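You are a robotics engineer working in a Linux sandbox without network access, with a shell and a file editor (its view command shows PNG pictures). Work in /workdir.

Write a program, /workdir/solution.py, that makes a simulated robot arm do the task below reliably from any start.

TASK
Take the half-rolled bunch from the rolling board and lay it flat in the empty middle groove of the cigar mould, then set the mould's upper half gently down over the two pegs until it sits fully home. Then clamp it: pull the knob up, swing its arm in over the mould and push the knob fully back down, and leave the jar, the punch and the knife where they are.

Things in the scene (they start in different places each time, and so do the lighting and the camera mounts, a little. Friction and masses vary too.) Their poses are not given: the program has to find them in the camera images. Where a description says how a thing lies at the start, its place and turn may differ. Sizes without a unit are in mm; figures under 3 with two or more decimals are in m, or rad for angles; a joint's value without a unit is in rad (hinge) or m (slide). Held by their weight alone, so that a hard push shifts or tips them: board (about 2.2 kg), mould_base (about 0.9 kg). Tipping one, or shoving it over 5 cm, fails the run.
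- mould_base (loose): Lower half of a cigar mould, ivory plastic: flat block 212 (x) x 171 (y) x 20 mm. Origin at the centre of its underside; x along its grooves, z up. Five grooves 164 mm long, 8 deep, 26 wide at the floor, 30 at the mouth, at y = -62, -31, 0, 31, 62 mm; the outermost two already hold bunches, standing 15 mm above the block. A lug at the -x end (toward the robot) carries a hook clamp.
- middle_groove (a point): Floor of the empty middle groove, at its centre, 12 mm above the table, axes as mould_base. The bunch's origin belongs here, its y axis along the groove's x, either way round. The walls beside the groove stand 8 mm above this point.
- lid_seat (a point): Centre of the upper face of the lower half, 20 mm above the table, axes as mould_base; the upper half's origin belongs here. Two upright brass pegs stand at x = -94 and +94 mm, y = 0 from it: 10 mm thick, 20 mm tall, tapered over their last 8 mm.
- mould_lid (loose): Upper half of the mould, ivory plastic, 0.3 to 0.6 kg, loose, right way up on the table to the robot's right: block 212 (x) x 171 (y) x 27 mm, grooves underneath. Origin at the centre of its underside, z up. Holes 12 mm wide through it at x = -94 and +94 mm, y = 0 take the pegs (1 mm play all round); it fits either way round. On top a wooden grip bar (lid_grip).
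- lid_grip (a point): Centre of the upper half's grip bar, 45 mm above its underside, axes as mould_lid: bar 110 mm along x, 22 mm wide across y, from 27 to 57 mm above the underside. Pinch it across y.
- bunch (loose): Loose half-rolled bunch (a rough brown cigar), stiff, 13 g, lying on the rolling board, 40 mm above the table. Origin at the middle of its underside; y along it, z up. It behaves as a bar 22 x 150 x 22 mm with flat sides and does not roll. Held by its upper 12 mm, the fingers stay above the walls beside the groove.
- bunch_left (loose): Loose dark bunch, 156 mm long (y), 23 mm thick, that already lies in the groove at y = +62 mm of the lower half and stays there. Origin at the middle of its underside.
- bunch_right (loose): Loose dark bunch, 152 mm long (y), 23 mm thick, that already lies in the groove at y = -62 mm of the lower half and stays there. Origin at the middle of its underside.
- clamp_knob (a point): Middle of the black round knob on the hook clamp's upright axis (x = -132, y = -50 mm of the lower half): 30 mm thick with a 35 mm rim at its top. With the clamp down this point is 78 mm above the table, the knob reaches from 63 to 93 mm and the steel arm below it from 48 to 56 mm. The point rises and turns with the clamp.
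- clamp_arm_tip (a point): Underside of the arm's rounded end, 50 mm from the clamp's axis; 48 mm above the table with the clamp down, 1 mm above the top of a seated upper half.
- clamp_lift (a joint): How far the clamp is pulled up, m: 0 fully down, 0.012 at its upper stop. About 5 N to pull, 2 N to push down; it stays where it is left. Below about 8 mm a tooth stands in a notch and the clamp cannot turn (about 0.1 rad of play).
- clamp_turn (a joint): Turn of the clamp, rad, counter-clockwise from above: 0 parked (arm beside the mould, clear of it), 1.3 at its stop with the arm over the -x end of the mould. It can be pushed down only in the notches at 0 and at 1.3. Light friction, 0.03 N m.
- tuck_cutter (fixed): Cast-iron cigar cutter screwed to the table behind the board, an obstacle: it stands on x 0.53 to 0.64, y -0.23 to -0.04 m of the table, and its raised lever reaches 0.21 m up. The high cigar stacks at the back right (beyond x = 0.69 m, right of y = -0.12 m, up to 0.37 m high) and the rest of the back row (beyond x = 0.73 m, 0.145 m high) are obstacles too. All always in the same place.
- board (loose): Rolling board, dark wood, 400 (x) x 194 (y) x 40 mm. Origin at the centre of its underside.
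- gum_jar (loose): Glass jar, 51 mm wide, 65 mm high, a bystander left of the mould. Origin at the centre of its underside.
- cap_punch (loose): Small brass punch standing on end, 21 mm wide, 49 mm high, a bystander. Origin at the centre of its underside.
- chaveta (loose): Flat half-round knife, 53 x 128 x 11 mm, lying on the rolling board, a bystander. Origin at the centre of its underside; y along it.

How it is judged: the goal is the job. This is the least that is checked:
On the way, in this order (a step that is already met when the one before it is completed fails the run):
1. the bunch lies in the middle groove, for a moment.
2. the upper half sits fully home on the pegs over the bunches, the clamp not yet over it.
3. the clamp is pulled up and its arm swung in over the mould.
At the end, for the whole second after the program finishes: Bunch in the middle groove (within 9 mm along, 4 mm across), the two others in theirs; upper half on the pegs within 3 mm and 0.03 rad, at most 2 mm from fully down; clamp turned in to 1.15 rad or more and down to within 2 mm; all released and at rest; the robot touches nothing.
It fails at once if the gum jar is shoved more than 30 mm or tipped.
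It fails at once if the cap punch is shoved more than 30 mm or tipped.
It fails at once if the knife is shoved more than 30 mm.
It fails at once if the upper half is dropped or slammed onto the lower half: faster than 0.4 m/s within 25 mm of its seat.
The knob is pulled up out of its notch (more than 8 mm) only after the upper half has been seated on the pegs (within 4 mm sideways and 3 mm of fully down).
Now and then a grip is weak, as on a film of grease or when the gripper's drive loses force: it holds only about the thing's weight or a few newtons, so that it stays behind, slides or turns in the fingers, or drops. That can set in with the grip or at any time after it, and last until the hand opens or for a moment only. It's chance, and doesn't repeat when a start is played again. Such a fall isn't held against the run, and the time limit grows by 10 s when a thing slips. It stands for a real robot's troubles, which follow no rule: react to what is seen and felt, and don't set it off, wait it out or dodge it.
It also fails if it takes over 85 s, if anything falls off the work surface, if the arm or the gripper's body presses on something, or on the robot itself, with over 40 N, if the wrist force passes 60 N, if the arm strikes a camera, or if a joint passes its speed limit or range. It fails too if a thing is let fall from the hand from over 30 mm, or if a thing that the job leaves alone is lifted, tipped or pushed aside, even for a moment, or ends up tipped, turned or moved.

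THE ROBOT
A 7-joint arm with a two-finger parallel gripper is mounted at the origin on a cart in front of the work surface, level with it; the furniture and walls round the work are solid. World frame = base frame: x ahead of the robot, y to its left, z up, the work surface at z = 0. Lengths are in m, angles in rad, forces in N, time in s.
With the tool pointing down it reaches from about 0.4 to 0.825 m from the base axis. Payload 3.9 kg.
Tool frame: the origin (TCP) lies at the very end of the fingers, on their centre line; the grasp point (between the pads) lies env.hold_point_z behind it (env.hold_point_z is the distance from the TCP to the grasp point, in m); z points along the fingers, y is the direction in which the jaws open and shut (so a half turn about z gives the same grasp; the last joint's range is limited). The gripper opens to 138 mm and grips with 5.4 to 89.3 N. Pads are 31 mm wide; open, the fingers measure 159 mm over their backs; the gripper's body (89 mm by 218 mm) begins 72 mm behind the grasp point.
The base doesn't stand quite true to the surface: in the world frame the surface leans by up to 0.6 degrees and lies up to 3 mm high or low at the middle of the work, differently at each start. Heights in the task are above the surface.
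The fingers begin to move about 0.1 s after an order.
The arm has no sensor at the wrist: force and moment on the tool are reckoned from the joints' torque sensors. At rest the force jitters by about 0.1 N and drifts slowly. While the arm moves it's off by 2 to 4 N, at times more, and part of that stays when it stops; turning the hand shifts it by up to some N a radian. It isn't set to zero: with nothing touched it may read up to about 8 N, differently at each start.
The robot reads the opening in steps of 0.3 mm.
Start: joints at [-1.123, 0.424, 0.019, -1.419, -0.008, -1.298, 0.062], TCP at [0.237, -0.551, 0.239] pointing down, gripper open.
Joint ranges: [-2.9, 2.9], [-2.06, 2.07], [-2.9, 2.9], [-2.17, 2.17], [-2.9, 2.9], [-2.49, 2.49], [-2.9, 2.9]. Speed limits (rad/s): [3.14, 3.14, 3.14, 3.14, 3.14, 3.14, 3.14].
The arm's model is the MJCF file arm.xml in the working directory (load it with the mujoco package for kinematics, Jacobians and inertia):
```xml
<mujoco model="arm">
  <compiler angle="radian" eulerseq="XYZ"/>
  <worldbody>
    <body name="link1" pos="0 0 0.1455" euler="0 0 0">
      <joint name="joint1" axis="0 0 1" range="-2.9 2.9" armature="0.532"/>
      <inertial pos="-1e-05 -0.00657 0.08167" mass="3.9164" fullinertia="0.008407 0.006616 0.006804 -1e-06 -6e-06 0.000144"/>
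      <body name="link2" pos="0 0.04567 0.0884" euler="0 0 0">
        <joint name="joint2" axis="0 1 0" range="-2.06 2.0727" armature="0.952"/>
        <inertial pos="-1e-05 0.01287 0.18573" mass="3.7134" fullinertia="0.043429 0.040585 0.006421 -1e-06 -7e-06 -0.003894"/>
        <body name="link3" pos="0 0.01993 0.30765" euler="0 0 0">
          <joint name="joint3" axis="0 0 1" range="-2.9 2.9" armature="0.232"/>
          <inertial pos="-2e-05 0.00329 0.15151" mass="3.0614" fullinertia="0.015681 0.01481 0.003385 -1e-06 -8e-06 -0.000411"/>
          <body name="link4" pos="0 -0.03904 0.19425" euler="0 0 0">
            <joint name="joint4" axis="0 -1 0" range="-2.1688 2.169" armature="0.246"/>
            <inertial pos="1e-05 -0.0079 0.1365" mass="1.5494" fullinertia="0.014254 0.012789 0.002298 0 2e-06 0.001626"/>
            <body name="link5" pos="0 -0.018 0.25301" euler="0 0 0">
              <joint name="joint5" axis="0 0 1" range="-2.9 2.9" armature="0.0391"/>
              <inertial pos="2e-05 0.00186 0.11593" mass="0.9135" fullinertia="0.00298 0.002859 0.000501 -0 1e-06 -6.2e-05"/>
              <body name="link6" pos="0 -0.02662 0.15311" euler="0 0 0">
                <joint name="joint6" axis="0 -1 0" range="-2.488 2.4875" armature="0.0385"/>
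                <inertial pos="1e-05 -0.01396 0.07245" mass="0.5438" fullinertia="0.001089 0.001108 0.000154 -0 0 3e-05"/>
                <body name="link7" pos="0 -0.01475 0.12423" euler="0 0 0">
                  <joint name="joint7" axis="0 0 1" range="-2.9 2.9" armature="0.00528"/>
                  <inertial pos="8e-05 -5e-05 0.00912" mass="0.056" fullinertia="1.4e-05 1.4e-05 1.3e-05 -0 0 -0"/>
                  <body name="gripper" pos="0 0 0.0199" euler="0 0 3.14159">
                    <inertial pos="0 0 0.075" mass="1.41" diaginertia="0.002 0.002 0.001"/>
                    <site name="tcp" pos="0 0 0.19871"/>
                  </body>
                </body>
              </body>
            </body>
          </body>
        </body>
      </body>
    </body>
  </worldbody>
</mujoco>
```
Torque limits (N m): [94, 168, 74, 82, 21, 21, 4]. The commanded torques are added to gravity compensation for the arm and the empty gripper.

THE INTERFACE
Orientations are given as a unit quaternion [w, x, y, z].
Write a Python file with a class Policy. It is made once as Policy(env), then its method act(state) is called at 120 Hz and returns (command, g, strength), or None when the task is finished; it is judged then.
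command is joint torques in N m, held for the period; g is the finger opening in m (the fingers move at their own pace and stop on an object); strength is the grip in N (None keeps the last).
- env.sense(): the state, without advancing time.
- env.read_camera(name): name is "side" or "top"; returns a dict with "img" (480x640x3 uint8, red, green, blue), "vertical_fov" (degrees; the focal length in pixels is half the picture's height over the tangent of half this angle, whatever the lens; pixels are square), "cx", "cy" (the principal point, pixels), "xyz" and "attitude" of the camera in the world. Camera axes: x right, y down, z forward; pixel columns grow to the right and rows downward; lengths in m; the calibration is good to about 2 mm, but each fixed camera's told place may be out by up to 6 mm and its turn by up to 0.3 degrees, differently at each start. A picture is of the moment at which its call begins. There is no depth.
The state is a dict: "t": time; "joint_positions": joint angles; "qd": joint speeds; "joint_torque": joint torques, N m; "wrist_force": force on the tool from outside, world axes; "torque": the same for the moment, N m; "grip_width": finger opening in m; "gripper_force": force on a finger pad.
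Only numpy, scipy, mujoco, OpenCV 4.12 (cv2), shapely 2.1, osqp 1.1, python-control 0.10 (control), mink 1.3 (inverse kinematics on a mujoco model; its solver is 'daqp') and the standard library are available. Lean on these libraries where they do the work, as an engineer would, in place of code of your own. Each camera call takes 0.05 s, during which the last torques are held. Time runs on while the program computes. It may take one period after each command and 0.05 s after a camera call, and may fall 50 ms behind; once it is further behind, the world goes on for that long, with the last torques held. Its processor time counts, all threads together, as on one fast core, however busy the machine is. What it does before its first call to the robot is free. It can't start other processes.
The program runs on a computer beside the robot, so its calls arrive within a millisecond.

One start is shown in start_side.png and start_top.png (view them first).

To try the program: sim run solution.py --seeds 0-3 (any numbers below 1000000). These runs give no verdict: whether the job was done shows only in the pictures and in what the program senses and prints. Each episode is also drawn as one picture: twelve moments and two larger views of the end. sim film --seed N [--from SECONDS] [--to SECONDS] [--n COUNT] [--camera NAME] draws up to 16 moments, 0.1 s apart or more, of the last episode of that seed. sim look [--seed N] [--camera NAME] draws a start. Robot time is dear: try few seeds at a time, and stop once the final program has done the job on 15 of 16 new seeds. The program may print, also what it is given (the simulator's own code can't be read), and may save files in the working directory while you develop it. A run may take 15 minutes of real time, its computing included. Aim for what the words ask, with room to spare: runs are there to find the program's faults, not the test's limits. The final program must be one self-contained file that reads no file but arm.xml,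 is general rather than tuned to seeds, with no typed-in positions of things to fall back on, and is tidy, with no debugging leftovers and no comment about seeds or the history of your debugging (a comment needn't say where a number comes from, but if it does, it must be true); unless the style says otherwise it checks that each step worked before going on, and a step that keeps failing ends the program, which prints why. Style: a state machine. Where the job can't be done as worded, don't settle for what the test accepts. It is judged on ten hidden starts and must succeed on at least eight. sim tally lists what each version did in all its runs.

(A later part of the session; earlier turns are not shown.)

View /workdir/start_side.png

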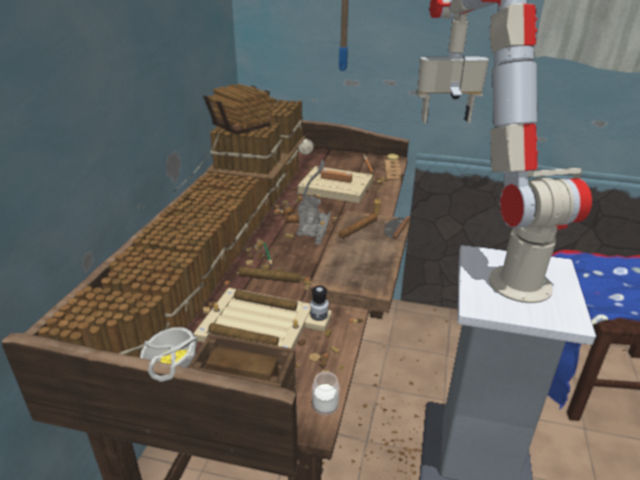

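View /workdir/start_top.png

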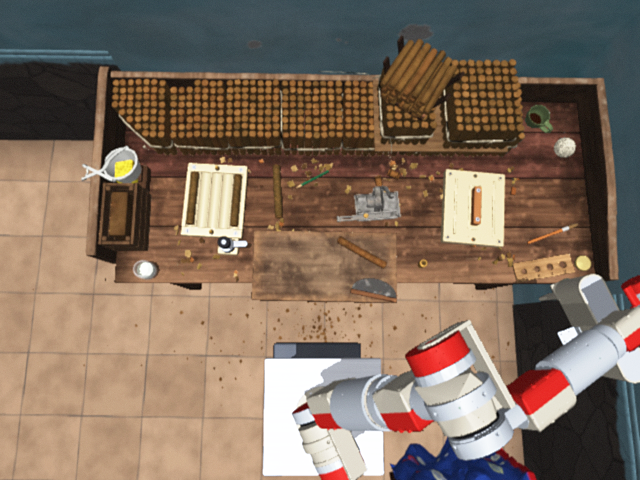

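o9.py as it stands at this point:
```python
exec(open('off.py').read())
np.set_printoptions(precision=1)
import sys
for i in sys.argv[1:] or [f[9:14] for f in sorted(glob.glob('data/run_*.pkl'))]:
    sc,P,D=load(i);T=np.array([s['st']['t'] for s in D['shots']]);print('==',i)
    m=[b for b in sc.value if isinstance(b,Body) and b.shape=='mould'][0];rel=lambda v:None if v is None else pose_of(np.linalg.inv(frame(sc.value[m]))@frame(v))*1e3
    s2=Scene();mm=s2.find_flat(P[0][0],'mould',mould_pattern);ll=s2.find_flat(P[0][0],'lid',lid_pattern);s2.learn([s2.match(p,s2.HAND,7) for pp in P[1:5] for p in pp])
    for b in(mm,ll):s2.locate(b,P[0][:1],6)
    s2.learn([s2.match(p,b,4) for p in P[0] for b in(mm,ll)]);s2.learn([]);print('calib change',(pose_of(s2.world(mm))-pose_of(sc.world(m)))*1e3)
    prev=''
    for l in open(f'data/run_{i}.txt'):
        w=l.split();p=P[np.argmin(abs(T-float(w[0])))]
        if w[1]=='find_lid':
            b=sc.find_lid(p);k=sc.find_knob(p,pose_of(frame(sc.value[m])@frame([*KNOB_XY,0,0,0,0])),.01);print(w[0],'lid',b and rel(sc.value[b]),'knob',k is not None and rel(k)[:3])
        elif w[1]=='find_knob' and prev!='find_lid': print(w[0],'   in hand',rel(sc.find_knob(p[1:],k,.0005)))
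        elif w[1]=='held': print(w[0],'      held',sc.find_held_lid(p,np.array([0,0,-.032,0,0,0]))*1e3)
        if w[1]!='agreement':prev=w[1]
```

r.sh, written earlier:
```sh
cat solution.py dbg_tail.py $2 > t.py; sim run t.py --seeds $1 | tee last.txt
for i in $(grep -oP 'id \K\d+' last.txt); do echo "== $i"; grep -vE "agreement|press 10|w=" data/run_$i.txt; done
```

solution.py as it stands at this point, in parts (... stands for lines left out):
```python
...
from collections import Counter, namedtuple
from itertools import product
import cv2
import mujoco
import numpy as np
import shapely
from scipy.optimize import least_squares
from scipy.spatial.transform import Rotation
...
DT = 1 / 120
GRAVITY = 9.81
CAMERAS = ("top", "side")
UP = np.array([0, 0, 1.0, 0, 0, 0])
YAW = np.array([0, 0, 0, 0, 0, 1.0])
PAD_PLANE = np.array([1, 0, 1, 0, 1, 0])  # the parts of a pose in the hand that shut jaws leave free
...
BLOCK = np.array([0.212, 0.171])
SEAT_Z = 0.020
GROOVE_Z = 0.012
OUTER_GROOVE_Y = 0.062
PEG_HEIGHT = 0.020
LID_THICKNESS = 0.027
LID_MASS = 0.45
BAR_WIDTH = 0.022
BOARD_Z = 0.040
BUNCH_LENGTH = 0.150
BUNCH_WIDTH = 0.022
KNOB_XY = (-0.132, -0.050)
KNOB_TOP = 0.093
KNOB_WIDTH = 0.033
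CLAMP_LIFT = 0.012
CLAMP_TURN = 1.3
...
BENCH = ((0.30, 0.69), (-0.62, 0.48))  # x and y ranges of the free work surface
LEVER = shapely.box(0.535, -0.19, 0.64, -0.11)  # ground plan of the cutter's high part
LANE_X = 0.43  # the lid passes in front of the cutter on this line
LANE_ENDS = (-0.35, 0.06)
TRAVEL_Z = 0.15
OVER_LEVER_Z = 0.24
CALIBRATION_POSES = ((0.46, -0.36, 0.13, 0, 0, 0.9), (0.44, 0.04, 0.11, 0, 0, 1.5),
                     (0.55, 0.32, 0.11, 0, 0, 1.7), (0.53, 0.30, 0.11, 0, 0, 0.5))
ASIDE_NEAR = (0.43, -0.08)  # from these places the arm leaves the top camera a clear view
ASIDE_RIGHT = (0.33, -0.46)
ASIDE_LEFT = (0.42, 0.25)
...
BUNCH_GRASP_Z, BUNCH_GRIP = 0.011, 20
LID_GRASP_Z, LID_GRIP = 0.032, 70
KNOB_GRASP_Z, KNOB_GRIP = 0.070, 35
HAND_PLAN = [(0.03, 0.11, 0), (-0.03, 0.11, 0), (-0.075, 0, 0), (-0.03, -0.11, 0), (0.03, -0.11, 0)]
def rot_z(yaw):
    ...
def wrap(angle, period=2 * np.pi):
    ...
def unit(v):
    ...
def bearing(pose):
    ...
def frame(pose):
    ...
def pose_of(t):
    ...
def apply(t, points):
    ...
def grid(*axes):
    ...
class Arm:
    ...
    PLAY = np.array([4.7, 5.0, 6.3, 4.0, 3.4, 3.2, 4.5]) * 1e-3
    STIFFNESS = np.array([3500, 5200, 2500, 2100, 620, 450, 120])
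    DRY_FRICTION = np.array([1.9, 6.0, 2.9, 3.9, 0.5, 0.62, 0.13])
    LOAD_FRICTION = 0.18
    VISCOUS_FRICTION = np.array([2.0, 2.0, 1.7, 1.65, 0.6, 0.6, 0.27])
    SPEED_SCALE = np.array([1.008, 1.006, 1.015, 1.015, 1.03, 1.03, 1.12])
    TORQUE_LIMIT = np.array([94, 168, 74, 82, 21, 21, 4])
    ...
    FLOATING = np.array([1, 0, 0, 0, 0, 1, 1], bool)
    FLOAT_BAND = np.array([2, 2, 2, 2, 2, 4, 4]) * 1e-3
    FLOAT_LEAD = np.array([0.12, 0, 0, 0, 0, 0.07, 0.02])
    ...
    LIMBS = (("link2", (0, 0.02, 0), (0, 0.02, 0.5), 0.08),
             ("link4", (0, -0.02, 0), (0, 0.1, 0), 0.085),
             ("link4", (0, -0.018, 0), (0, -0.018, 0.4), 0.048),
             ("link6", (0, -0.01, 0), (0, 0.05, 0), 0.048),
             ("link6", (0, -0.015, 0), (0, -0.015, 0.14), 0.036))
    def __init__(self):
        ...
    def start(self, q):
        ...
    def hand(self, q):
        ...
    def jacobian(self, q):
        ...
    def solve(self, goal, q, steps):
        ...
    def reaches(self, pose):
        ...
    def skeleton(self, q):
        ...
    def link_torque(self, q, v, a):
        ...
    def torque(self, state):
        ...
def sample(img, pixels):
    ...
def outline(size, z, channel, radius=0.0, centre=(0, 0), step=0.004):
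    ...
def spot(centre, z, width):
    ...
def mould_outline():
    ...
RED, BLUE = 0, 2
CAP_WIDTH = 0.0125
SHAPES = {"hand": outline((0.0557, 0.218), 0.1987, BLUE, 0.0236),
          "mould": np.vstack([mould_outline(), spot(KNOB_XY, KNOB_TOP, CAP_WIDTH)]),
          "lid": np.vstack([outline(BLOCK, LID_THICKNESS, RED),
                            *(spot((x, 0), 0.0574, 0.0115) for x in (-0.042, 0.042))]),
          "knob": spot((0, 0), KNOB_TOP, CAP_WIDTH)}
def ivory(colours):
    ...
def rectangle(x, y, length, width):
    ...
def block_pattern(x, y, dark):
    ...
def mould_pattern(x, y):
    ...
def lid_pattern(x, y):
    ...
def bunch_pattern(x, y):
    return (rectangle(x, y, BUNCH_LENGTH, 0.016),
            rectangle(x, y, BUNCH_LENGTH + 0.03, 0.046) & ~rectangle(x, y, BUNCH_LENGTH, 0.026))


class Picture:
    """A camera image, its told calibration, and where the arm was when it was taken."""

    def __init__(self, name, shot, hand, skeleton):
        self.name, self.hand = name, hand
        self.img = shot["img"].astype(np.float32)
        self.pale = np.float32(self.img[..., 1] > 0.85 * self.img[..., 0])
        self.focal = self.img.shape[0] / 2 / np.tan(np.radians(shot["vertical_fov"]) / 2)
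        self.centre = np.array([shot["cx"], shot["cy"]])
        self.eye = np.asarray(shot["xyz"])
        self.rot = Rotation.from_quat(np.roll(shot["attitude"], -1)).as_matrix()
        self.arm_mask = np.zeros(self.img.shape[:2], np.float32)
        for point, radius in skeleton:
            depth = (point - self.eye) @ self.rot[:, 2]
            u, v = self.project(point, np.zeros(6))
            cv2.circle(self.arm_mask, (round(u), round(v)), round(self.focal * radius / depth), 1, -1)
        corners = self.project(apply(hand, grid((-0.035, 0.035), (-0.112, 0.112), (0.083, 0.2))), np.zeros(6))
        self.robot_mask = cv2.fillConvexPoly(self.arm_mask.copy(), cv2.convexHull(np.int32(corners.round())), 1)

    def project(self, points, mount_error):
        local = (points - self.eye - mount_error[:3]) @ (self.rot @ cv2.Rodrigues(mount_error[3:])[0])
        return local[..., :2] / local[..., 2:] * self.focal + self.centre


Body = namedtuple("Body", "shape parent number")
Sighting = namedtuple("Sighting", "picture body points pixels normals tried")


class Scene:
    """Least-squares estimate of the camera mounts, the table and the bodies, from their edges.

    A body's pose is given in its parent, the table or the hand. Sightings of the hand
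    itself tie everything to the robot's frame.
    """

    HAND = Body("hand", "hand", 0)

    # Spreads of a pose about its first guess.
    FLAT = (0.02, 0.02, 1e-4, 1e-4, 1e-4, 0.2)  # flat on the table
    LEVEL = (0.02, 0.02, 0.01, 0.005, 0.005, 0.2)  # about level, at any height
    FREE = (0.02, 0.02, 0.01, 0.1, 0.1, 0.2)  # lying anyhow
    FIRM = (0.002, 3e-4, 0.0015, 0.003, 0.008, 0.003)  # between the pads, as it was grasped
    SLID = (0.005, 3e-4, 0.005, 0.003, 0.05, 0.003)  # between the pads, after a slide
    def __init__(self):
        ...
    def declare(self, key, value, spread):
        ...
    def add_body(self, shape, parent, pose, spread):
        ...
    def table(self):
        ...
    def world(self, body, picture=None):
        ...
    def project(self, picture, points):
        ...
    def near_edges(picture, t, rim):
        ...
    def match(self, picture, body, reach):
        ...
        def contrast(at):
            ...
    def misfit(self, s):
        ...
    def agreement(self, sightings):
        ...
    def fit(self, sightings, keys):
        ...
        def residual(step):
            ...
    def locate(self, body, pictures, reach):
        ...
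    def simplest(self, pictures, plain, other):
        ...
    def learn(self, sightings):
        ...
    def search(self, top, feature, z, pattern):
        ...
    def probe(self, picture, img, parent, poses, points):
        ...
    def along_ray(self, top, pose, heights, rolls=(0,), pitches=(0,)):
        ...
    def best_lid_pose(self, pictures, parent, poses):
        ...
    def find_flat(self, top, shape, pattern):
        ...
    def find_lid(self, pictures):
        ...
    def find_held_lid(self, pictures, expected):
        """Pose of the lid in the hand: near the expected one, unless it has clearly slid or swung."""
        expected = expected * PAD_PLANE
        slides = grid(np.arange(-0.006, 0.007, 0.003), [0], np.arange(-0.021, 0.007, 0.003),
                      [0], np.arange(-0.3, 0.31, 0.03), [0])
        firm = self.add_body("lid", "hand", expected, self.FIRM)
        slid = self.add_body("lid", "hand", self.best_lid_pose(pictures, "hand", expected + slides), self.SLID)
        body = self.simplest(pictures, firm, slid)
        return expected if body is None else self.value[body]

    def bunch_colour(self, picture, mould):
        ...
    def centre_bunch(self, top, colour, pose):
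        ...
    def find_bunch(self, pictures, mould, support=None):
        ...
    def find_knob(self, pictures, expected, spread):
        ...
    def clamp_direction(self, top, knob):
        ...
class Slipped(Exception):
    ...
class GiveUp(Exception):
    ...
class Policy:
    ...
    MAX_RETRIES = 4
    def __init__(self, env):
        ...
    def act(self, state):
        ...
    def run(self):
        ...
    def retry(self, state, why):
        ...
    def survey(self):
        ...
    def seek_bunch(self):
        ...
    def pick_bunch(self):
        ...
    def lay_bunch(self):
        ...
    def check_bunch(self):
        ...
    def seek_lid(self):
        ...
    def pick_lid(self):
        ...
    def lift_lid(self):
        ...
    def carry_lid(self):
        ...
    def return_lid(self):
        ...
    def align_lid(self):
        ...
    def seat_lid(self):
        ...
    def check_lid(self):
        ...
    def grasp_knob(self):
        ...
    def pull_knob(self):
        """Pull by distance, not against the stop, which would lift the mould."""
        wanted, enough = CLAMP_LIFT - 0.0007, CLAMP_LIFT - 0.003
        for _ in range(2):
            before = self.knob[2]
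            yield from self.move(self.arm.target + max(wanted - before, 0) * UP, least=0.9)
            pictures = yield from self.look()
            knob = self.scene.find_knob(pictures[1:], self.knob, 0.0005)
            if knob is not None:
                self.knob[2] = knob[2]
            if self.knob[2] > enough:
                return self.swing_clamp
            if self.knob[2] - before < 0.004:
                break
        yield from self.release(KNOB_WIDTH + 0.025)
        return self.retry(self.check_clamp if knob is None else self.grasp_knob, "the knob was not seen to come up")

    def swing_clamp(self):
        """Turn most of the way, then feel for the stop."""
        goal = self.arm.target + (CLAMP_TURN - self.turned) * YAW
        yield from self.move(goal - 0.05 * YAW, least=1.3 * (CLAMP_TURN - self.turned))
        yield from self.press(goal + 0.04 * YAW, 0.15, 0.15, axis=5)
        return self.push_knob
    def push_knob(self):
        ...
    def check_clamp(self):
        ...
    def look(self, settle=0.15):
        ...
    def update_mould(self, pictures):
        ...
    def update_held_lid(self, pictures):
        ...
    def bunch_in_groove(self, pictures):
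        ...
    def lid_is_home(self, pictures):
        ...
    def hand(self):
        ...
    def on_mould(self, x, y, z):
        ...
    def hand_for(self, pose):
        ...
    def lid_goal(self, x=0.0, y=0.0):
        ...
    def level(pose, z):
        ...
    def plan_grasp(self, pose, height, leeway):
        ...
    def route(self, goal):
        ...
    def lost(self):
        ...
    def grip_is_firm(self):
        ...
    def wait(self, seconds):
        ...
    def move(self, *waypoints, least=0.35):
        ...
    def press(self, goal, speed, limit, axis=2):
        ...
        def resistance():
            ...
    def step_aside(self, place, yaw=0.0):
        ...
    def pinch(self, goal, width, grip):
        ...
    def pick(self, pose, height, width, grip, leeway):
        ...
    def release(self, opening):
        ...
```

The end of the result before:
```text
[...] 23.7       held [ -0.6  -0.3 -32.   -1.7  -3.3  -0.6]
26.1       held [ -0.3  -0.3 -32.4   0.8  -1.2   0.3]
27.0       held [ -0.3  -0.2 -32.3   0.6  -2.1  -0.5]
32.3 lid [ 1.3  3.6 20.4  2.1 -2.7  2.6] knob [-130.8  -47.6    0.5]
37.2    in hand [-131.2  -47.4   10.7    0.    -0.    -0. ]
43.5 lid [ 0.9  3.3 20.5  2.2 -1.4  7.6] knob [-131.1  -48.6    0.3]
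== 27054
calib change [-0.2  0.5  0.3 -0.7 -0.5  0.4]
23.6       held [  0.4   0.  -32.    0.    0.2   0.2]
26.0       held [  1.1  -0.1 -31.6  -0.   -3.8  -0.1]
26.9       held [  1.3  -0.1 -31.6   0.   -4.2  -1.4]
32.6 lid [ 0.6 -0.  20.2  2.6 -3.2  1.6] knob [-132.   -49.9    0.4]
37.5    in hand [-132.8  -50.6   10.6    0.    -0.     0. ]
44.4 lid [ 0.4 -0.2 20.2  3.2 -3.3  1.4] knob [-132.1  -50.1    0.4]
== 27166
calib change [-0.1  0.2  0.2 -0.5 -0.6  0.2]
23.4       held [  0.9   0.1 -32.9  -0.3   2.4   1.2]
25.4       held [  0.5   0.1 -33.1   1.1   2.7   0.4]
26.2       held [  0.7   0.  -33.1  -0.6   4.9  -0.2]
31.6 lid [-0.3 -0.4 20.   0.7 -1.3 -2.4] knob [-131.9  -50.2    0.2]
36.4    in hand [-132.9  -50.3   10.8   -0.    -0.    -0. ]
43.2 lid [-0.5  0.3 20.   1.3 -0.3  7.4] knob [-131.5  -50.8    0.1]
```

```bash
cd /workdir; cat > ed.py <<'E'
s=open('solution.py').read()
def rep(a,b):
    global s
    assert s.count(a)==1,(s.count(a),a)
    s=s.replace(a,b);open('solution.py','w').write(s)
def sect(a,b,new):
    global s
    i=s.index(a);j=s.index(b,i);s=s[:i]+new+s[j:];open('solution.py','w').write(s)
E
python - <<'E'
from ed import *
sect('        expected = expected * PAD_PLANE','        firm = self','''        slides = grid((-0.004, 0, 0.004), [0], np.arange(-0.018, 0.007, 0.003),
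                      np.linspace(-0.14, 0.14, 5), np.linspace(-0.28, 0.28, 15), [0])
        slides[:, 1] = BAR_Z * slides[:, 3]  # it turns about the bar
        slides[:, 0] -= BAR_Z * slides[:, 4]
''')
rep("BAR_WIDTH = 0.022\n","BAR_WIDTH = 0.022\nBAR_Z = 0.045\n")
rep("SLID = (0.005, 3e-4, 0.005, 0.003, 0.05, 0.003)","SLID = (0.005, 0.001, 0.005, 0.03, 0.05, 0.003)")
E
cat > inj.py <<'E'

_Q=Policy
PLAN={'2371':[('lay_bunch',lambda t,p:p[1]>.17,'drop'),('pull_knob',lambda t,p:t>.2,'loose')],
      '2552':[('lay_bunch',lambda t,p:p[1]>.24,'drop'),('swing_clamp',lambda t,p:t>.6,'loose')],
      '2716':[('lift_lid',lambda t,p:t>.1,'loose'),('carry_lid',lambda t,p:p[1]>-.36 and p[0]<.45,'drop')]}
class Policy(_Q):
    def act(s,st):
        r=super().act(st)
        if r is None or not s.shots: return r
        if not hasattr(s,'plan'): s.plan=list(PLAN.get(('%05d'%(s.shots[0]['top']['xyz'][0]*1e5))[:4],[]));s.f=None;s.cur=None
        if s.cur!=s.last: s.cur=s.last;s.t0=st['t']
        if s.plan and s.plan[0][0]==s.cur and s.plan[0][1](st['t']-s.t0,s.arm.target):
            s.f=(s.plan.pop(0)[2],st['t'],st['grip_width']);s.say('INJECT',s.f,s.arm.target*1e3)
        if s.f:
            k,t,w=s.f
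            if r[1]>0 or (k!='weak' and st['t']-t>.35): s.f=None
            elif k=='weak': return r[0],0,5.4
            else: return r[0],w+.004,r[2]
        return r
E
python o9.py 23719 24414 27166| grep held; bash r.sh 1,5,7 inj.py
```

```text
22.9       held [ -0.8  -0.1 -32.1   2.2  -2.    0.1]
24.9       held [ -0.2  -0.1 -33.4   1.   -0.7  -0.4]
25.7       held [ -0.5   0.4 -32.9  -0.1  -1.3  -2. ]
37.0       held [   0.    -5.6  -40.2 -128.    10.8   -3. ]
38.5       held [   0.7   -6.3  -42.2 -128.7   10.5   -4.7]
39.2       held [  -0.    -6.5  -42.3 -138.6   13.3   -3.2]
41.6       held [  1.4  -4.8 -42.8 -93.1  -4.9  -1.4]
52.7       held [ -0.3  -4.5 -38.5 -98.2  10.3  -2.4]
54.2       held [   0.7   -5.1  -40.6 -103.2    6.1   -4.8]
54.9       held [  -0.5   -5.   -39.9 -107.2   10.    -2.9]
57.7       held [  0.7  -2.6 -40.6 -64.2   1.2  -0.7]
68.8       held [ -0.4  -4.4 -38.5 -95.1   9.   -2.8]
70.3       held [  0.5  -4.8 -40.2 -98.1   9.6  -4.6]
71.1       held [ -0.6  -4.1 -39.2 -99.8  11.5  -1.1]
73.4       held [  1.6  -3.1 -40.7 -70.   -5.6  -0.9]
24.2       held [ -0.3   0.4 -33.    0.3  -8.5   1.6]
26.6       held [ -0.7  -0.5 -32.8   1.8  -3.5   1. ]
27.5       held [ -0.7  -0.4 -32.9   1.8  -5.5   0.7]
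23.4       held [  0.9   0.1 -32.9  -0.3   2.4   1.2]
25.4       held [  0.5   0.1 -33.1   1.1   2.7   0.4]
26.2       held [  0.6   0.9 -32.7  -5.1   8.9  -1.1]
seed 1: ran (57.82 s, 1.33 s of it while the program computed)
  peaks (forces smoothed over 0.04 s; joint_speed as a share of its limit): {'wrist_N': 14.96, 'joint_speed': 0.72}
  printed:
    22.3 s: the lid slides in the fingers; going to pick_lid.
    27.4 s: the grip was lost in carry_lid; going to seek_lid.
    Done: the bunch is in, the lid is home and the clamp is closed.
    id 27166 t=56.5
seed 5: ran (57.23 s, 1.45 s of it while the program computed)
  peaks (forces smoothed over 0.04 s; joint_speed as a share of its limit): {'wrist_N': 14.23, 'joint_speed': 0.74}
  printed:
    11.9 s: the grip was lost in lay_bunch; going to seek_bunch.
    46.5 s: the knob was not seen to come up; going to grasp_knob.
    Done: the bunch is in, the lid is home and the clamp is closed.
    id 23719 t=55.9
seed 7: ran (43.22 s, 1.15 s of it while the program computed)
  peaks (forces smoothed over 0.04 s; joint_speed as a share of its limit): {'wrist_N': 16.24, 'joint_speed': 0.71}
  printed:
    12.7 s: the grip was lost in lay_bunch; going to seek_bunch.
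    20.1 s: no firm grip on the bunch; going to seek_bunch.
    27.4 s: no firm grip on the bunch; going to seek_bunch.
    34.5 s: no firm grip on the bunch; going to seek_bunch.
    Stopped: no firm grip on the bunch, and seek_bunch has been tried too often.
    id 25525 t=41.9
seed 1 drawn, picture: /workdir/pics/film_21_1.png
seed 5 drawn, picture: /workdir/pics/film_21_5.png
seed 7 drawn, picture: /workdir/pics/film_21_7.png
3 run
== 27166
6.0    clamp_direction -1319.5
6.0    find_bunch [ -170.3  -292.5    40.     -0.     -0.  -1449.6]
14.1    press 6 [ 0.4  0.   6.8 -0.1 -1.1  1.3] [ 0.3  1.7  1.7  1.4 -0.4  1. ]
17.2    mould [553.2 371.5  -0.8  -2.8   7.9 168. ]
17.2    find_bunch [-0.4 -0.4 12.  -0.  -0.   3.5]
20.4 INJECT ('loose', 20.35, 0.021837) [ 525.7 -403.7   34.8   -2.8    7.9 -283.9]
20.9    held [  0.1   0.  -31.5   0.    0.1   0. ] [ -2.5   2.3 -46.7  -1.8   0.8   1.7]
22.3 RETRY the lid slides in the fingers
24.3    held [ -0.5   0.  -32.3  -0.    1.6   0. ] [ -2.3   0.2 -33.6  -1.6   2.1   0.6]
26.5 INJECT ('drop', 26.475, 0.021837) [ 430.  -359.7  150.     0.     0.  1236.4]
27.4 RETRY the grip was lost in carry_lid
29.1    find_lid [-239.3 -685.8   18.7  183.7  -26.4 1415.3]
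34.0    held [ -0.2   0.  -31.6   0.   -0.3  -0. ] [  0.3   0.  -31.9   2.7  -0.4  -0.6]
36.9    mould [553.2 371.5  -0.8  -2.8   7.9 168. ]
36.9    held [  0.3   0.  -31.9   2.7  -0.4  -0.6] [  2.2  -0.1 -32.    2.9  -5.3   1.4]
38.5    held [  2.2  -0.1 -32.    2.9  -5.3   1.4] [  2.2  -0.1 -32.5   2.2  -2.2   1.3]
39.4    held [  2.2  -0.1 -32.5   2.2  -2.2   1.3] [  2.1   0.3 -32.2   0.4   0.3  -0.5]
42.3    press 13 [-0.5 -0.4  8.1 -0.9  0.9 -3.1] [ 0.4 -0.1  4.6  1.8  1.4 -0. ]
44.8    find_lid [-0.6 -0.4 20.   2.1 -1.6 -2.5]
44.8    find_knob [-131.9  -50.3    0.3   -0.    -0.    -2.5]
49.7    find_knob [-132.1  -50.8   10.3   -0.    -0.    -2.5]
52.1    press 0.15 [ -0.1  -0.2  -0.2  -0.5   0.3 -40.2] [ 0.5 -0.4 -0.1 -0.  -0.3  0.1]
53.7    press 13 [-0.2 -0.2  5.8 -0.4  0.7  1.1] [-0.3  0.7  4.   1.   1.7  0.1]
56.0    find_lid [-1.  -0.5 20.   1.9 -1.2 -3.4]
56.0    find_knob [-132.2  -50.3    0.3   -0.    -0.    -3.4]
56.0    clamp_direction -12.1
== 23719
6.1    clamp_direction -1401.7
6.1    find_bunch [ -99.3 -294.5   40.    -0.    -0.  1180.2]
10.9 INJECT ('drop', 10.8917, 0.021334999999999996) [484.2 171.4 142.1   0.    0.  795.7]
11.9 RETRY the grip was lost in lay_bunch
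14.3    mould [529.7 354.5   1.9   6.4   0.5  80.1]
14.3    find_bunch [ -47.3 -123.4    2.    -0.    -0.   132.5]
14.3    find_bunch [ -49.2 -124.5   12.    -0.    -0.   132.5]
22.6    press 6 [-0.6 -0.2  8.3 -0.6  1.3 -0.5] [-0.9  1.   1.   1.5  1.6  0.3]
25.6    mould [529.7 354.5   1.9   6.4   0.5  80.1]
25.6    find_bunch [-1.1  0.5 12.  -0.  -0.   3.6]
29.3    held [ -0.3  -0.  -31.5  -0.    0.2   0. ] [ -0.7   0.3 -32.2   0.6  -3.6   0.5]
32.7    mould [529.7 354.5   1.9   6.4   0.5  80.1]
32.7    held [ -0.7   0.3 -32.2   0.6  -3.6   0.5] [ -1.1   0.  -32.2   2.2  -1.8   0.8]
34.8    held [ -1.1   0.  -32.2   2.2  -1.8   0.8] [ -1.1  -0.  -33.5   1.2  -1.5   0.6]
35.6    held [ -1.1  -0.  -33.5   1.2  -1.5   0.6] [ -1.2   0.4 -33.3  -0.2  -1.8  -1.2]
38.5    press 13 [ 0.1  0.3  7.7  0.7 -0.8  0.5] [-0.1 -1.   3.9 -3.  -2.1  1.1]
41.0    find_lid [-0.2  0.4 20.7  5.  -6.1  4.4]
41.0    find_knob [-132.1  -50.2    0.2   -0.    -0.     4.4]
45.0 INJECT ('loose', 45.05, 0.033131999999999995) [ 402.1  293.4   72.6    6.4    0.5 1713.9]
45.9    find_knob [-132.4  -50.2    2.2   -0.    -0.     4.4]
46.5 RETRY the knob was not seen to come up
48.9    find_knob [-132.   -49.9   10.9   -0.    -0.     4.4]
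51.5    press 0.15 [ -1.   -1.1  -0.2  -2.9   2.8 -36.4] [-0.3 -0.2  0.3 -2.1  1.1 -1.7]
53.1    press 13 [ 0.  -0.2  6.3 -0.2  0.9 -0.1] [ 0.1  1.1  4.9  0.3 -0.9 -0.3]
55.4    find_lid [ 0.7  0.6 20.8  6.1 -5.2  6.2]
55.4    find_knob [-130.9  -50.5   -0.    -0.    -0.     6.2]
55.4    clamp_direction -84.0
== 25525
6.0    clamp_direction -1754.1
6.0    find_bunch [ -27.3 -361.4   40.    -0.    -0.  -613.1]
11.7 INJECT ('drop', 11.7083, 0.021334999999999996) [ 553.9  241.   133.2    0.     0.  -361.4]
12.7 RETRY the grip was lost in lay_bunch
15.2    mould [ 577.6  283.2    4.3    6.8   -5.9 -263.3]
15.2    find_bunch [ -0.7 -33.9  18.    0.   20.   -1. ]
15.2    find_bunch [  0.4 -32.7  12.   -0.   -0.   -1.1]
20.1 RETRY no firm grip on the bunch
22.6    mould [ 575.   270.8    4.2    6.8   -5.8 -289.2]
22.6    find_bunch [ -0.8 -32.1  15.   -0.   20.    0.7]
22.6    find_bunch [ -0.3 -31.5  12.   -0.   -0.    0.7]
27.4 RETRY no firm grip on the bunch
29.9    mould [ 574.8  269.1    4.2    6.8   -5.8 -291.8]
29.9    find_bunch [ -0.2 -29.7  15.   -0.   -0.    0.9]
29.9    find_bunch [  0.4 -29.1  12.   -0.   -0.    1. ]
34.5 RETRY no firm grip on the bunch
36.9    mould [ 574.6  267.     4.1    6.8   -5.8 -295.2]
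36.9    find_bunch [ -0.2 -29.7  14.   -0.   -0.   -0.9]
36.9    find_bunch [  0.1 -29.4  12.   -0.   -0.   -0.9]
41.7 RETRY no firm grip on the bunch
```

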